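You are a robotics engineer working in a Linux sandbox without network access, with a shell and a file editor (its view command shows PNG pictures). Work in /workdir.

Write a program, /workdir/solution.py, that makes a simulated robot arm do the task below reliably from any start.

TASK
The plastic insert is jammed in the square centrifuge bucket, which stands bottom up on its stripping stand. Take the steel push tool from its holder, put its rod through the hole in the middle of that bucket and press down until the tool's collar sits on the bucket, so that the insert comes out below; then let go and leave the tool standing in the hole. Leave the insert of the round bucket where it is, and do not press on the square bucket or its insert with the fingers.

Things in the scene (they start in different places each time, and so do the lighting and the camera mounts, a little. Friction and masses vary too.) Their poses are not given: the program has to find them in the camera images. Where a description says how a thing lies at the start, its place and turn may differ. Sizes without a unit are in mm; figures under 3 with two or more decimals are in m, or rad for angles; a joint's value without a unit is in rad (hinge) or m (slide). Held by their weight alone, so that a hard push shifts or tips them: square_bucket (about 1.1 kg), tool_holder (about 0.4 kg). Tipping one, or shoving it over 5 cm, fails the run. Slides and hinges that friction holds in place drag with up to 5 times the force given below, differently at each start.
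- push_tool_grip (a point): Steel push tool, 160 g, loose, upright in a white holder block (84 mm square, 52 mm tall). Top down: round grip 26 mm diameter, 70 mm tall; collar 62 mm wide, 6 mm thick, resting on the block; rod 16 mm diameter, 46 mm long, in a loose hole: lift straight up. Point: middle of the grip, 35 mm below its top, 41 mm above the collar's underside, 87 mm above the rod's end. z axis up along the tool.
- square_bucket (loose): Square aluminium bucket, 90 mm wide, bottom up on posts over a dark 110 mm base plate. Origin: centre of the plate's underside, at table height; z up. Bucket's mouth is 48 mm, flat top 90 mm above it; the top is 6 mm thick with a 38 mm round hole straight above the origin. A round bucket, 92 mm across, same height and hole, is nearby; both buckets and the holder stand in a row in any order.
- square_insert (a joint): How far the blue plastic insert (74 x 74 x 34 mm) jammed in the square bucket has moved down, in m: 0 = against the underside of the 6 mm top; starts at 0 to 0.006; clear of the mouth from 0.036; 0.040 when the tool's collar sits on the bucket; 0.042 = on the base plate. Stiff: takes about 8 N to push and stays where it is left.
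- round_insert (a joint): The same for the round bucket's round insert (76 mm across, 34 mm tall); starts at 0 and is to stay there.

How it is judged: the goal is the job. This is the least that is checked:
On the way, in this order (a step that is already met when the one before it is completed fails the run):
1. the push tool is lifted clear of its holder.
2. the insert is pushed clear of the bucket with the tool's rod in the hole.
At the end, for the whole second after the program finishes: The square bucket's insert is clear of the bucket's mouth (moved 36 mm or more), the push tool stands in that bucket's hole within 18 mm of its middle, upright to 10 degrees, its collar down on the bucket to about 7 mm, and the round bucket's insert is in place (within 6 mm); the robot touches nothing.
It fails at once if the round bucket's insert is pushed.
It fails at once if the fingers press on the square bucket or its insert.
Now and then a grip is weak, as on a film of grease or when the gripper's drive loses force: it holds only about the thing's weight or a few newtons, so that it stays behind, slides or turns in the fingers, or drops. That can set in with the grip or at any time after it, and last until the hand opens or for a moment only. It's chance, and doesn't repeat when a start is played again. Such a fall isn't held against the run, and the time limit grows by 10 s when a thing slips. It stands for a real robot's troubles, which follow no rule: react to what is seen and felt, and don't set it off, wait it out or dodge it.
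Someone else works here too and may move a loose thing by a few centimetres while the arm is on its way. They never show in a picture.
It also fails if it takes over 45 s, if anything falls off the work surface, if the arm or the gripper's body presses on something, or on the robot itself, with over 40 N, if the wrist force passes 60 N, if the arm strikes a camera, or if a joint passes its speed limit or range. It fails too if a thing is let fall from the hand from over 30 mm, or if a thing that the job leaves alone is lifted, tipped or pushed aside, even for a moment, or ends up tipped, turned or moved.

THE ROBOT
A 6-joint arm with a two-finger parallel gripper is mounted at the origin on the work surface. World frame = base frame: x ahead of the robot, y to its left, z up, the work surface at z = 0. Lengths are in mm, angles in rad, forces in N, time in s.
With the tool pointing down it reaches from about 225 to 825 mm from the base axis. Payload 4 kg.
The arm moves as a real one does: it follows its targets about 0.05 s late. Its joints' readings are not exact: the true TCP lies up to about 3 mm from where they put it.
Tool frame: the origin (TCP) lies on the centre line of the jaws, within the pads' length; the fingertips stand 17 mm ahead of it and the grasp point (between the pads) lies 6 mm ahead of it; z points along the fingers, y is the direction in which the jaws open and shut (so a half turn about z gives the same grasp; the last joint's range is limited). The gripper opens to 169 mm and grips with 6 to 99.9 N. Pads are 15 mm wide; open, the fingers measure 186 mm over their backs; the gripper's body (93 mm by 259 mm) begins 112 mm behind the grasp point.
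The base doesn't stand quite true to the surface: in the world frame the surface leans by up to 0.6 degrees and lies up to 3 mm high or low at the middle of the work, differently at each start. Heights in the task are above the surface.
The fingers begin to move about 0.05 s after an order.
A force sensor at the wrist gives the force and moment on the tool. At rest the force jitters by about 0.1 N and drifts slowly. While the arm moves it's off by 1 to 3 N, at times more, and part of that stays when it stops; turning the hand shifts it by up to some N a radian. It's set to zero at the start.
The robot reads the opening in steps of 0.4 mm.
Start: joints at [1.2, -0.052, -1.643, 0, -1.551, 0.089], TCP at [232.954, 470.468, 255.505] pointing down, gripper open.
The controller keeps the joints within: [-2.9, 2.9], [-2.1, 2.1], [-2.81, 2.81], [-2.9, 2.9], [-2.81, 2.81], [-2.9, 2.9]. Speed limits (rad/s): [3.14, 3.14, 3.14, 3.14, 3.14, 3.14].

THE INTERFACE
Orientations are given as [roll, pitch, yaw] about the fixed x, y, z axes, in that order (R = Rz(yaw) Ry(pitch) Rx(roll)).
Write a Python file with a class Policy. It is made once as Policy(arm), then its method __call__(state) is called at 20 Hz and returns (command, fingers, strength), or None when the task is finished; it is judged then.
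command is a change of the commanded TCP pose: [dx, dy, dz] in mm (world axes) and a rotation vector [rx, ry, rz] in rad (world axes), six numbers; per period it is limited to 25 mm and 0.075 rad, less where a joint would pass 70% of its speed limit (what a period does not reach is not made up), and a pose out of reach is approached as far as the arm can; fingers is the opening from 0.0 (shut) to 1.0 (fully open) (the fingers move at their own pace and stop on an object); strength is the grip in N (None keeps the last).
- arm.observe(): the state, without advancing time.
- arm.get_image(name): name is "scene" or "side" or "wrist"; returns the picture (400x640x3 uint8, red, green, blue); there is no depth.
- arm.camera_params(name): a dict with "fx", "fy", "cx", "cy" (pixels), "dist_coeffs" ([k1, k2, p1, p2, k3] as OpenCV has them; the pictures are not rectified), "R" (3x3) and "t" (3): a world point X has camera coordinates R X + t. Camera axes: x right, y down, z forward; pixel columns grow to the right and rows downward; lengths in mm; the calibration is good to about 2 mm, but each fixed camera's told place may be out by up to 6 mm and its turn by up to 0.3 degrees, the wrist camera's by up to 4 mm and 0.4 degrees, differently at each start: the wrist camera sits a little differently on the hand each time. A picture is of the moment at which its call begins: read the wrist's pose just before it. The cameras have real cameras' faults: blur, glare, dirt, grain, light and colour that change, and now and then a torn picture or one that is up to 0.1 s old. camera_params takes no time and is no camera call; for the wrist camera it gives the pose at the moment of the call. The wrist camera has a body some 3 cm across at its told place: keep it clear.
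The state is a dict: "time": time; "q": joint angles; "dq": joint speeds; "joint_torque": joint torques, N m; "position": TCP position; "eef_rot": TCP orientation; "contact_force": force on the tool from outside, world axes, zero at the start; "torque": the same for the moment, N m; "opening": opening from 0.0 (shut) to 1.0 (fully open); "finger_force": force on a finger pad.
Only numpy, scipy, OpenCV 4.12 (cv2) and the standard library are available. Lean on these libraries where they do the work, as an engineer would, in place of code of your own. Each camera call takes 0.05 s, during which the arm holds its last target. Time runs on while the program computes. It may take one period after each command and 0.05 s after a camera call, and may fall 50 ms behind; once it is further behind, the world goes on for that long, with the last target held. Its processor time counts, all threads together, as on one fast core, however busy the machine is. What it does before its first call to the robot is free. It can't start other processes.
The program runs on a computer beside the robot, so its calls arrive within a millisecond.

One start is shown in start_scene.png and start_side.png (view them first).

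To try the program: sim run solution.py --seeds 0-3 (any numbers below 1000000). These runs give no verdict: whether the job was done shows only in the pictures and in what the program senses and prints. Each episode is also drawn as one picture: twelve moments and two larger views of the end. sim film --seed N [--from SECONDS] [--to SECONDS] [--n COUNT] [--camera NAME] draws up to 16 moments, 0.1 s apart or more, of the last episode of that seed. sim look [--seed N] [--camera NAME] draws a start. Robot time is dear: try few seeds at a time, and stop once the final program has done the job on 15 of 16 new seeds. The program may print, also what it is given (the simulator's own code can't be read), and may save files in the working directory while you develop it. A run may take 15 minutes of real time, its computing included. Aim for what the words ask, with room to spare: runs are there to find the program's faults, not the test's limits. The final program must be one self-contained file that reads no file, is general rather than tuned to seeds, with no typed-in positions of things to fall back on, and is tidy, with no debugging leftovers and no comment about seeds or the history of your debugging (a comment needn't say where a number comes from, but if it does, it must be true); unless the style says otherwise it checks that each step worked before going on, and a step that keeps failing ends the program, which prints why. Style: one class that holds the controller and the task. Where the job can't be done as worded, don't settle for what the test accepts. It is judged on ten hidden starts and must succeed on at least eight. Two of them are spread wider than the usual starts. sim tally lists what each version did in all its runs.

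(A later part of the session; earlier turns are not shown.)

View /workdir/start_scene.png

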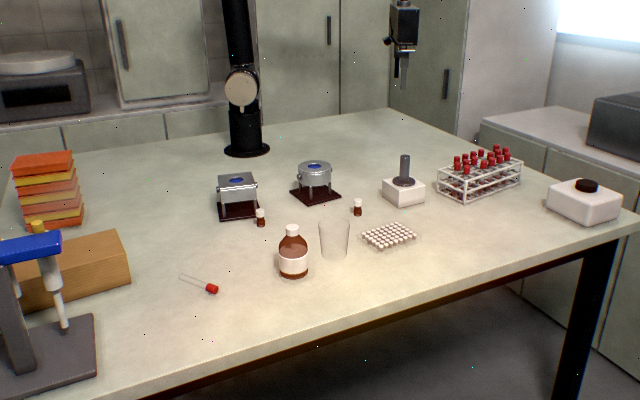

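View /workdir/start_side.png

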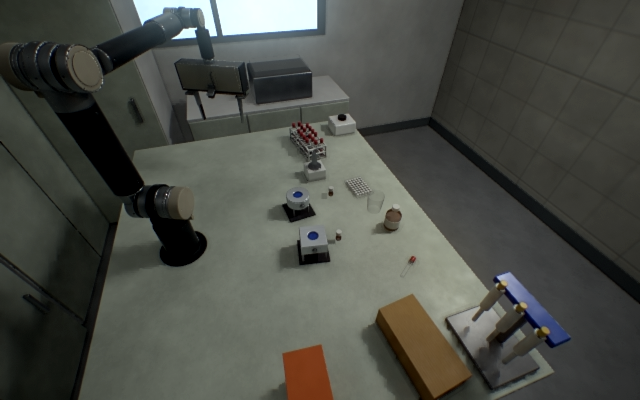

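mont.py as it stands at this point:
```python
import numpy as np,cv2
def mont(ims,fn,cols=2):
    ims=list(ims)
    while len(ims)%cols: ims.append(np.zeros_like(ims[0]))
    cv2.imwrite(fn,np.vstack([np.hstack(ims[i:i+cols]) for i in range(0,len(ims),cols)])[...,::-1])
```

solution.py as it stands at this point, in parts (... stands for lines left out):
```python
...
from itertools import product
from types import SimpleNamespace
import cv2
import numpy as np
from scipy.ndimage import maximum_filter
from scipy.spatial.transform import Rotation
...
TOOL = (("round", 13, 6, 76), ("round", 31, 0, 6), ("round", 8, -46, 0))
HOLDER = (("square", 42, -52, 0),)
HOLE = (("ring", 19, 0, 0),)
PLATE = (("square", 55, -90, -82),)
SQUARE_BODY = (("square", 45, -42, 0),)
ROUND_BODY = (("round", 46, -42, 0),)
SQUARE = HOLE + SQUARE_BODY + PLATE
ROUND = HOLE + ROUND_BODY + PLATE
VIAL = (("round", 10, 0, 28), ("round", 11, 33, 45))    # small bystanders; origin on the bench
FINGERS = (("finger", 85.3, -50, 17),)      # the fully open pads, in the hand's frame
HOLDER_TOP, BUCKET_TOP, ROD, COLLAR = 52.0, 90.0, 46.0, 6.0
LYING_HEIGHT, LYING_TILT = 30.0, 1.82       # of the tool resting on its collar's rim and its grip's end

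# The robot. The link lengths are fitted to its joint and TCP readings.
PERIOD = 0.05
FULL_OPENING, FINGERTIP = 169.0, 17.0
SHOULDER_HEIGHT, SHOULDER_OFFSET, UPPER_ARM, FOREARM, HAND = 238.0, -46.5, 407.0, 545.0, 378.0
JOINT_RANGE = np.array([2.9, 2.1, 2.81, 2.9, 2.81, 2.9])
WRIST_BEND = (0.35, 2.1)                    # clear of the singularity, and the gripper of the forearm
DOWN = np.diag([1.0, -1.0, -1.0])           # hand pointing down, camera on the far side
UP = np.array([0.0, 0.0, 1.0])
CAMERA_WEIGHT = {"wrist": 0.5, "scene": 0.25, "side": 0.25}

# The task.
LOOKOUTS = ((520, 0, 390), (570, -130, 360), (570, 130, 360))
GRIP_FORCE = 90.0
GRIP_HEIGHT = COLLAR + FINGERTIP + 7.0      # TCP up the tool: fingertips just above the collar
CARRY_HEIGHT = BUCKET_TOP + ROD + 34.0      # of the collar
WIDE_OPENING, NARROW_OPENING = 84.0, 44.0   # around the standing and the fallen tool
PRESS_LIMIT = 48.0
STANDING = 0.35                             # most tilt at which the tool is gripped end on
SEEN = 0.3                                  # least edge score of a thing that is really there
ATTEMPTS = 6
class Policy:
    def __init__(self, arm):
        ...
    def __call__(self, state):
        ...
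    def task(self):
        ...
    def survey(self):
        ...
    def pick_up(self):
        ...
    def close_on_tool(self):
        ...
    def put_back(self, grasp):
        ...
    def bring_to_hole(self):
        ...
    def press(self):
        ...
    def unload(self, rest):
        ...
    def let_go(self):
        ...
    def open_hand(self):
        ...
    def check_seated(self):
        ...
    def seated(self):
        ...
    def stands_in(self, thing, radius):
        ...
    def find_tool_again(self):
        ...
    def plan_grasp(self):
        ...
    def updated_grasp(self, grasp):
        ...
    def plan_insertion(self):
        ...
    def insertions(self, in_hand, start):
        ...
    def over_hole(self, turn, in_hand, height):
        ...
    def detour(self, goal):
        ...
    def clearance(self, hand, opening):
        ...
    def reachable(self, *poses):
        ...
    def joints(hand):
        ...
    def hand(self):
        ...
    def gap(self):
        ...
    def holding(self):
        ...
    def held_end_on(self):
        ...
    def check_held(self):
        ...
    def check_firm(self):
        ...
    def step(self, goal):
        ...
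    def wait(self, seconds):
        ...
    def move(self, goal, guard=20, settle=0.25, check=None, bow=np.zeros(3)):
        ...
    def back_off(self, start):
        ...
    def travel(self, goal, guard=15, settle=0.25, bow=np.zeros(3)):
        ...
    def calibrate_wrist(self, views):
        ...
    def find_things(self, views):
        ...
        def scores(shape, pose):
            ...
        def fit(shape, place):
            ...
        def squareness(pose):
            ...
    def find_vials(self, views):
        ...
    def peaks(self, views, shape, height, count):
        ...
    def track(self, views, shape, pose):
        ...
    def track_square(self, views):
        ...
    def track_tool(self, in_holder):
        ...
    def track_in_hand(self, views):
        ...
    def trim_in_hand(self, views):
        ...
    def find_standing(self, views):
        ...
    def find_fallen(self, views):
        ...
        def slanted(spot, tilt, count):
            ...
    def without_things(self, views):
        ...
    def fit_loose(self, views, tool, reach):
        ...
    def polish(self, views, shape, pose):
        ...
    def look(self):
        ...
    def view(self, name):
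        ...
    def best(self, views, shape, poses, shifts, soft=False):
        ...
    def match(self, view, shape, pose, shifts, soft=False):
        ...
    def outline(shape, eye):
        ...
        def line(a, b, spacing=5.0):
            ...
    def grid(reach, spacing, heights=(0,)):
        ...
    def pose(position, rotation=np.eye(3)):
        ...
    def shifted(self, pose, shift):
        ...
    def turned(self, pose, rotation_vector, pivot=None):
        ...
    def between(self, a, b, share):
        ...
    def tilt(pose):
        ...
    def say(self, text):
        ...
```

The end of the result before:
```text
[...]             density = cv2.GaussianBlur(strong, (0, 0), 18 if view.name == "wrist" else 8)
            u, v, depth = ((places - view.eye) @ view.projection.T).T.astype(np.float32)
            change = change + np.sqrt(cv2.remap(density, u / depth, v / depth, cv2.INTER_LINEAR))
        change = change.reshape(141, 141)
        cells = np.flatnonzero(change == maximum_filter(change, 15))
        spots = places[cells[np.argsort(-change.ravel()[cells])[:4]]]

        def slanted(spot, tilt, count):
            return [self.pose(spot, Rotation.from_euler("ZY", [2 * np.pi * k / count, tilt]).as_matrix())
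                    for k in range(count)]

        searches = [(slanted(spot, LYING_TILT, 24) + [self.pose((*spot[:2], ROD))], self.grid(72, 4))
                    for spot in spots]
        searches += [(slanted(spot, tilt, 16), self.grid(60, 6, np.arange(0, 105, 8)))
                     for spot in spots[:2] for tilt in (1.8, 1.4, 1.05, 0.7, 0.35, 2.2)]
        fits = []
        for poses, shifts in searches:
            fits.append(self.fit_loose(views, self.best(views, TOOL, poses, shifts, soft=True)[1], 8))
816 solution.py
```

```bash
cd /workdir; sed -i 's/# clear of the singularity, and the gripper of the forearm/# less is singular, more folds the gripper onto the forearm/' solution.py; sim run solution.py --seeds 2000-2007 | grep -v '^ *printed' | cut -c1-220;  sim run solution.py --seeds 2008-2015 | grep -v '^ *printed' | cut -c1-220
```

```text
seed 2000: ran (15.38 s, 0.33 s of it while the program computed)
  peaks (forces smoothed over 0.04 s; joint_speed as a share of its limit): {'wrist_N': 27.58, 'joint_speed': 0.32}; upsets: ['square_bucket was moved 18 mm at 7.7 s']
      7.1 s  attempt 1: the hand met something (8 N)
     12.1 s  pressed to 29 N, insert drag 11 N, -1.3 mm from the expected seat
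     13.9 s  the tool stands 2.2 mm from the hole's middle
     13.9 s  done: the insert is out and the tool stands in the hole
seed 2001: ran (14.5 s, 0.6 s of it while the program computed)
  peaks (forces smoothed over 0.04 s; joint_speed as a share of its limit): {'wrist_N': 26.5, 'joint_speed': 0.32}
     11.2 s  pressed to 28 N, insert drag 11 N, -1.6 mm from the expected seat
     13.1 s  the tool stands 0.0 mm from the hole's middle
     13.1 s  done: the insert is out and the tool stands in the hole
seed 2002: ran (14.9 s, 0.6 s of it while the program computed)
  peaks (forces smoothed over 0.04 s; joint_speed as a share of its limit): {'wrist_N': 27.25, 'joint_speed': 0.32}
     11.7 s  pressed to 29 N, insert drag 11 N, -2.9 mm from the expected seat
     13.4 s  the tool stands 2.1 mm from the hole's middle
     13.4 s  done: the insert is out and the tool stands in the hole
seed 2003: ran (15.72 s, 0.68 s of it while the program computed)
  peaks (forces smoothed over 0.04 s; joint_speed as a share of its limit): {'wrist_N': 27.53, 'joint_speed': 0.32}
     12.5 s  pressed to 28 N, insert drag 11 N, -0.2 mm from the expected seat
     14.3 s  the tool stands 2.0 mm from the hole's middle
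     14.3 s  done: the insert is out and the tool stands in the hole
seed 2004: ran (14.73 s, 0.58 s of it while the program computed)
  peaks (forces smoothed over 0.04 s; joint_speed as a share of its limit): {'wrist_N': 26.99, 'joint_speed': 0.32}; upsets: ['square_bucket was moved 35 mm at 7.4 s']
     11.5 s  pressed to 29 N, insert drag 12 N, +0.6 mm from the expected seat
     13.3 s  the tool stands 1.5 mm from the hole's middle
     13.3 s  done: the insert is out and the tool stands in the hole
seed 2005: ran (15.16 s, 0.66 s of it while the program computed)
  peaks (forces smoothed over 0.04 s; joint_speed as a share of its limit): {'wrist_N': 28.04, 'joint_speed': 0.32}; upsets: ['square_bucket was moved 27 mm at 7.8 s']
     11.9 s  pressed to 29 N, insert drag 12 N, -2.5 mm from the expected seat
     13.7 s  the tool stands 0.5 mm from the hole's middle
     13.7 s  done: the insert is out and the tool stands in the hole
seed 2006: ran (15.59 s, 0.64 s of it while the program computed)
  peaks (forces smoothed over 0.04 s; joint_speed as a share of its limit): {'wrist_N': 26.46, 'joint_speed': 0.32}; upsets: ['square_bucket was moved 24 mm at 8.0 s']
     12.3 s  pressed to 28 N, insert drag 11 N, -0.7 mm from the expected seat
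     14.1 s  the tool stands 2.0 mm from the hole's middle
     14.1 s  done: the insert is out and the tool stands in the hole
seed 2007: ran (16.29 s, 0.54 s of it while the program computed)
  peaks (forces smoothed over 0.04 s; joint_speed as a share of its limit): {'wrist_N': 27.01, 'joint_speed': 0.37}; upsets: ['square_bucket was moved 34 mm at 8.6 s']
     13.0 s  pressed to 29 N, insert drag 12 N, -3.9 mm from the expected seat
     14.8 s  the tool stands 1.1 mm from the hole's middle
     14.8 s  done: the insert is out and the tool stands in the hole
seed 2000 drawn, picture: /workdir/pics/film_73_2000.png
seed 2001 drawn, picture: /workdir/pics/film_73_2001.png
seed 2002 drawn, picture: /workdir/pics/film_73_2002.png
seed 2003 drawn, picture: /workdir/pics/film_73_2003.png
seed 2004 drawn, picture: /workdir/pics/film_73_2004.png
seed 2005 drawn, picture: /workdir/pics/film_73_2005.png
seed 2006 drawn, picture: /workdir/pics/film_73_2006.png
seed 2007 drawn, picture: /workdir/pics/film_73_2007.png
8 run
seed 2008: ran (14.65 s, 0.45 s of it while the program computed)
  peaks (forces smoothed over 0.04 s; joint_speed as a share of its limit): {'wrist_N': 26.89, 'joint_speed': 0.32}
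     11.4 s  pressed to 29 N, insert drag 11 N, -2.4 mm from the expected seat
     13.2 s  the tool stands 1.0 mm from the hole's middle
     13.2 s  done: the insert is out and the tool stands in the hole
seed 2009: ran (14.24 s, 0.29 s of it while the program computed)
  peaks (forces smoothed over 0.04 s; joint_speed as a share of its limit): {'wrist_N': 26.41, 'joint_speed': 0.32}; upsets: ['square_bucket was moved 31 mm at 3.5 s']
     11.0 s  pressed to 28 N, insert drag 11 N, -1.6 mm from the expected seat
     12.8 s  the tool stands 1.8 mm from the hole's middle
     12.8 s  done: the insert is out and the tool stands in the hole
seed 2010: ran (15.46 s, 0.61 s of it while the program computed)
  peaks (forces smoothed over 0.04 s; joint_speed as a share of its limit): {'wrist_N': 26.6, 'joint_speed': 0.34}
     12.2 s  pressed to 27 N, insert drag 11 N, -2.9 mm from the expected seat
     14.0 s  the tool stands 1.1 mm from the hole's middle
     14.0 s  done: the insert is out and the tool stands in the hole
seed 2011: ran (14.96 s, 0.56 s of it while the program computed)
  peaks (forces smoothed over 0.04 s; joint_speed as a share of its limit): {'wrist_N': 24.72, 'joint_speed': 0.32}; upsets: ['square_bucket was moved 30 mm at 8.0 s']
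     11.8 s  pressed to 27 N, insert drag 11 N, +1.0 mm from the expected seat
     13.5 s  the tool stands 1.5 mm from the hole's middle
     13.5 s  done: the insert is out and the tool stands in the hole
seed 2012: ran (14.61 s, 0.56 s of it while the program computed)
  peaks (forces smoothed over 0.04 s; joint_speed as a share of its limit): {'wrist_N': 26.15, 'joint_speed': 0.32}
     11.3 s  pressed to 27 N, insert drag 11 N, -0.7 mm from the expected seat
     13.1 s  the tool stands 2.1 mm from the hole's middle
     13.1 s  done: the insert is out and the tool stands in the hole
seed 2013: ran (14.32 s, 0.32 s of it while the program computed)
  peaks (forces smoothed over 0.04 s; joint_speed as a share of its limit): {'wrist_N': 25.4, 'joint_speed': 0.32}; upsets: ['square_bucket was moved 24 mm at 3.4 s']
     11.1 s  pressed to 26 N, insert drag 10 N, -0.6 mm from the expected seat
     12.9 s  the tool stands 1.8 mm from the hole's middle
     12.9 s  done: the insert is out and the tool stands in the hole
seed 2014: ran (15.03 s, 0.73 s of it while the program computed)
  peaks (forces smoothed over 0.04 s; joint_speed as a share of its limit): {'wrist_N': 22.28, 'joint_speed': 0.32}; upsets: ['square_bucket was moved 28 mm at 7.6 s']
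     11.8 s  pressed to 25 N, insert drag 9 N, -1.0 mm from the expected seat
     13.6 s  the tool stands 2.7 mm from the hole's middle
     13.6 s  done: the insert is out and the tool stands in the hole
seed 2015: ran (16.55 s, 0.8 s of it while the program computed)
  peaks (forces smoothed over 0.04 s; joint_speed as a share of its limit): {'wrist_N': 25.1, 'joint_speed': 0.32}; upsets: ['square_bucket was moved 31 mm at 8.9 s']
     13.3 s  pressed to 26 N, insert drag 11 N, -2.6 mm from the expected seat
     15.1 s  the tool stands 1.0 mm from the hole's middle
     15.1 s  done: the insert is out and the tool stands in the hole
seed 2008 drawn, picture: /workdir/pics/film_81_2008.png
seed 2009 drawn, picture: /workdir/pics/film_81_2009.png
seed 2010 drawn, picture: /workdir/pics/film_81_2010.png
seed 2011 drawn, picture: /workdir/pics/film_81_2011.png
seed 2012 drawn, picture: /workdir/pics/film_81_2012.png
seed 2013 drawn, picture: /workdir/pics/film_81_2013.png
seed 2014 drawn, picture: /workdir/pics/film_81_2014.png
seed 2015 drawn, picture: /workdir/pics/film_81_2015.png
8 run
```

```bash
cd /workdir; python3 - <<'E'
import cv2,glob,numpy as np
from mont import mont
o=[]
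for s in range(2000,2016):
    im=cv2.imread(glob.glob('pics/film_*_%d.png'%s)[0])
    a=cv2.resize(im[675+50:675+350,150:480],(264,240));b=cv2.resize(im[675+160:675+350,600+230:600+450],(278,240),interpolation=cv2.INTER_CUBIC)
    x=np.hstack([a,b]);cv2.putText(x,str(s),(3,16),0,.6,(0,0,255),2);o.append(x[...,::-1])
mont(o,'m.png',3)
E
sim film --seed 2000 --from 6.3 --to 7.8 --n 12 --camera wrist; sim tally solution.py
```

View /workdir/m.png

```text
picture: /workdir/pics/part_4_2000.png
version 1, probe.py: 1 runs, on seeds 0; peak wrist force 0 N, highest fall 0 mm, largest shift of a thing to be left alone 0 mm
version 2, probe.py: 8 runs, on seeds 0-7; peak wrist force 2 N, highest fall 0 mm, largest shift of a thing to be left alone 0 mm
version 3, probe.py: 8 runs, on seeds 0-7; peak wrist force 2 N, highest fall 0 mm, largest shift of a thing to be left alone 0 mm
version 4, probe2.py: 4 runs, on seeds 0-3; peak wrist force 46 N, highest fall 0 mm, largest shift of a thing to be left alone 0 mm
version 5, dev.py: 12 runs, on seeds 0-11; peak wrist force 29 N, highest fall 0 mm, largest shift of a thing to be left alone 0 mm
version 6, devi.py: 4 runs, on seeds 0,2,4,10; peak wrist force 26 N, highest fall 77 mm, largest shift of a thing to be left alone 79 mm
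version 7, devi.py: 4 runs, on seeds 1,4,6,10; peak wrist force 26 N, highest fall 90 mm, largest shift of a thing to be left alone 22 mm
version 8, devi.py: 5 runs, on seeds 0-4; peak wrist force 52 N, highest fall 39 mm, largest shift of a thing to be left alone 124 mm
version 9, devi.py: 7 runs, on seeds 0,2-5,7-8; peak wrist force 46 N, highest fall 95 mm, largest shift of a thing to be left alone 444 mm
version 10, devi.py: 4 runs, on seeds 0,5,7,9; peak wrist force 27 N, highest fall 84 mm, largest shift of a thing to be left alone 461 mm
version 11, dev.py: 8 runs, on seeds 100-107; peak wrist force 28 N, highest fall 0 mm, largest shift of a thing to be left alone 1 mm
version 12, solution.py as it stands: 16 runs, on seeds 2000-2015; peak wrist force 28 N, highest fall 0 mm, largest shift of a thing to be left alone 1 mm
```

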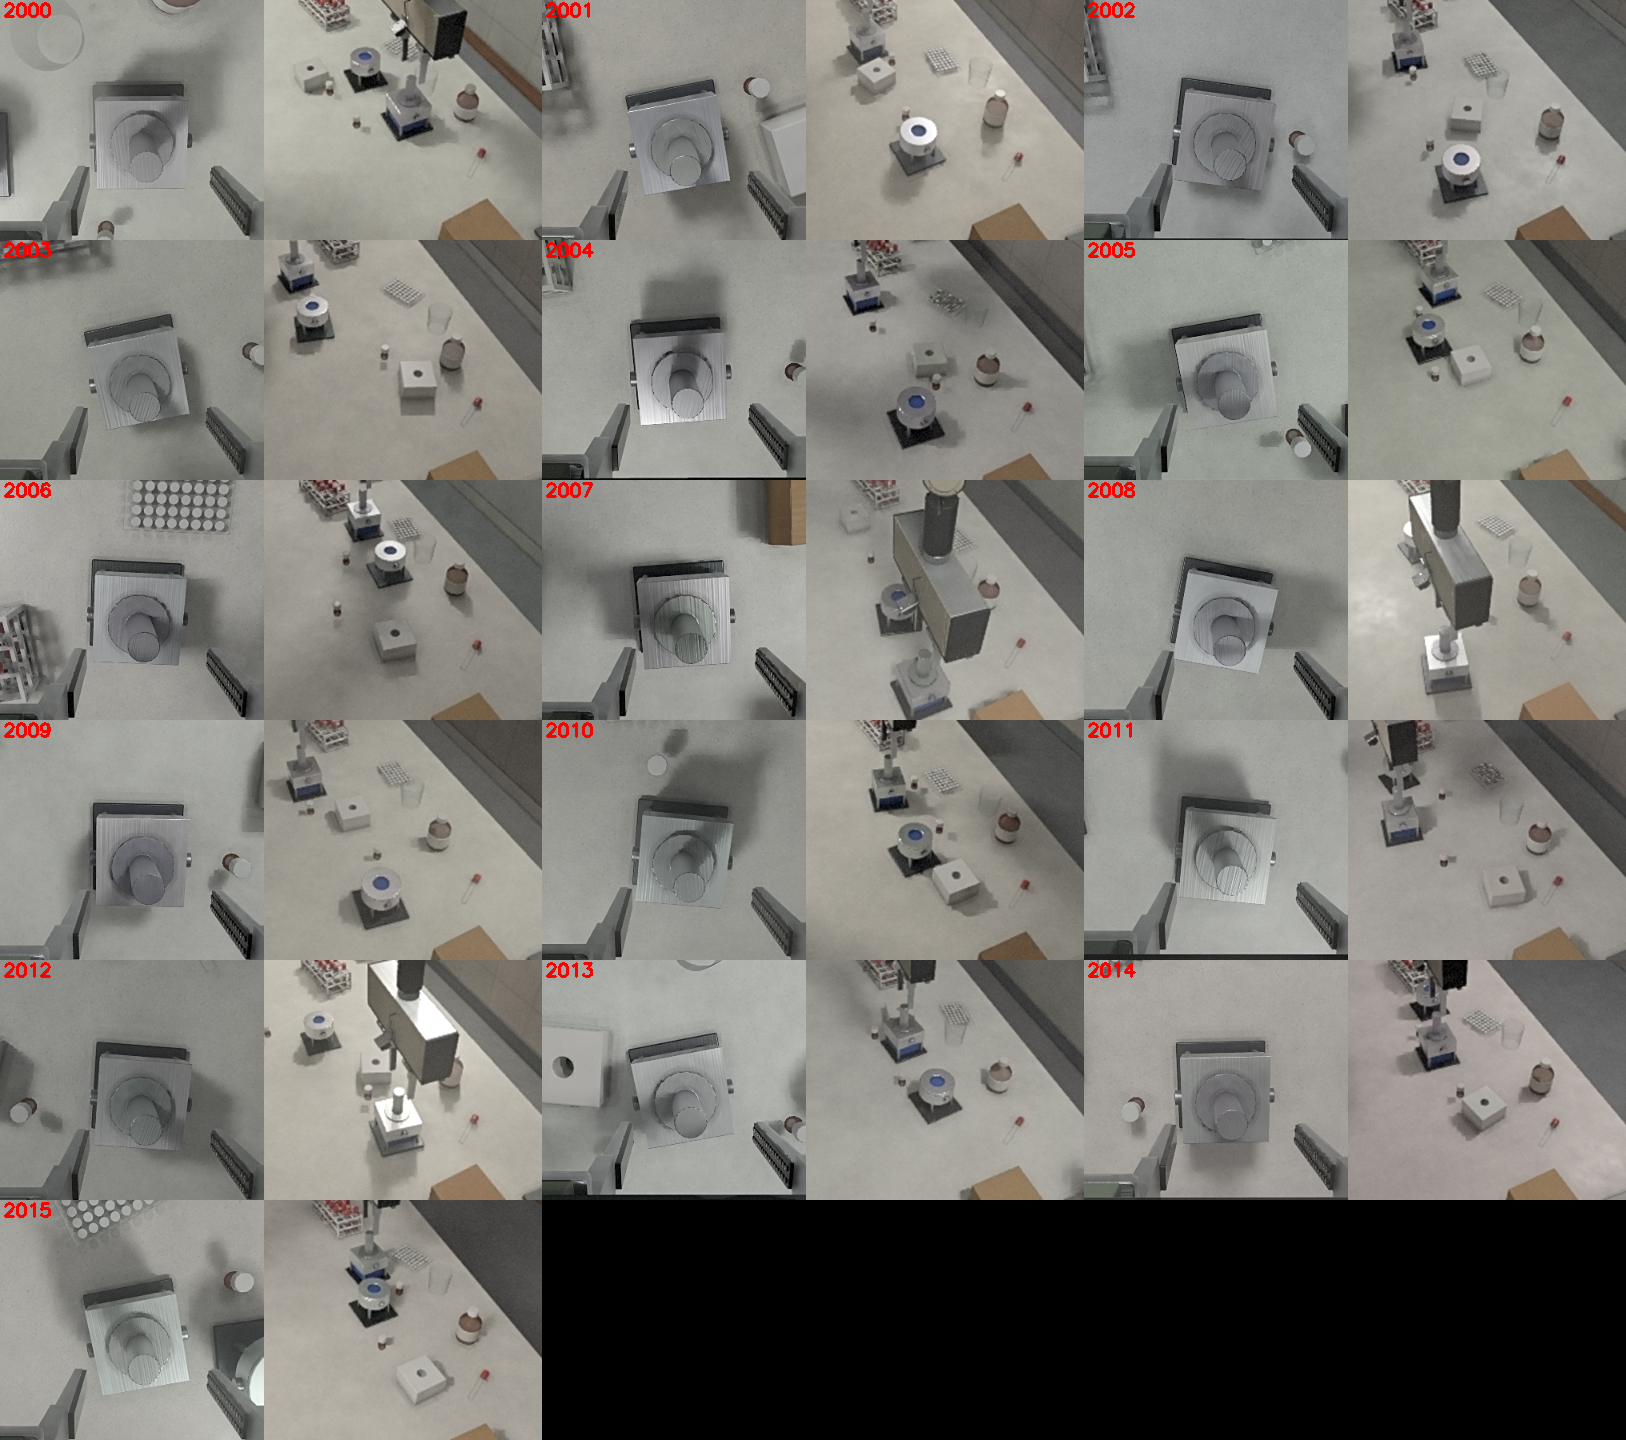

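View /workdir/pics/part_4_2000.png

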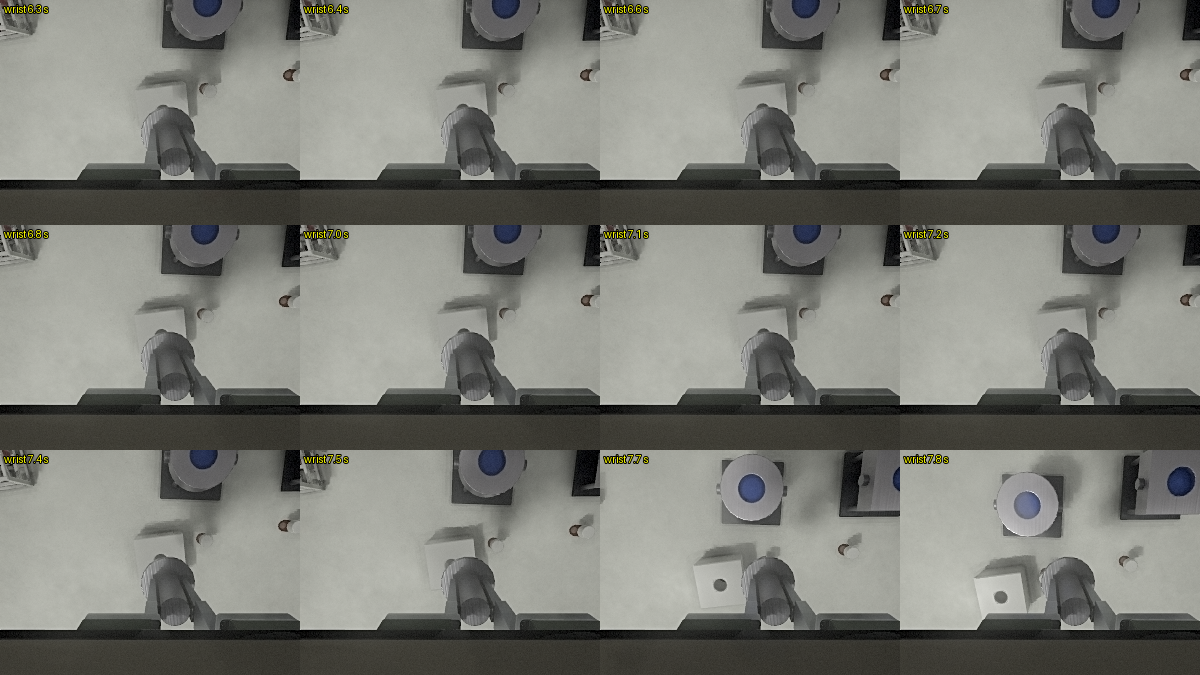

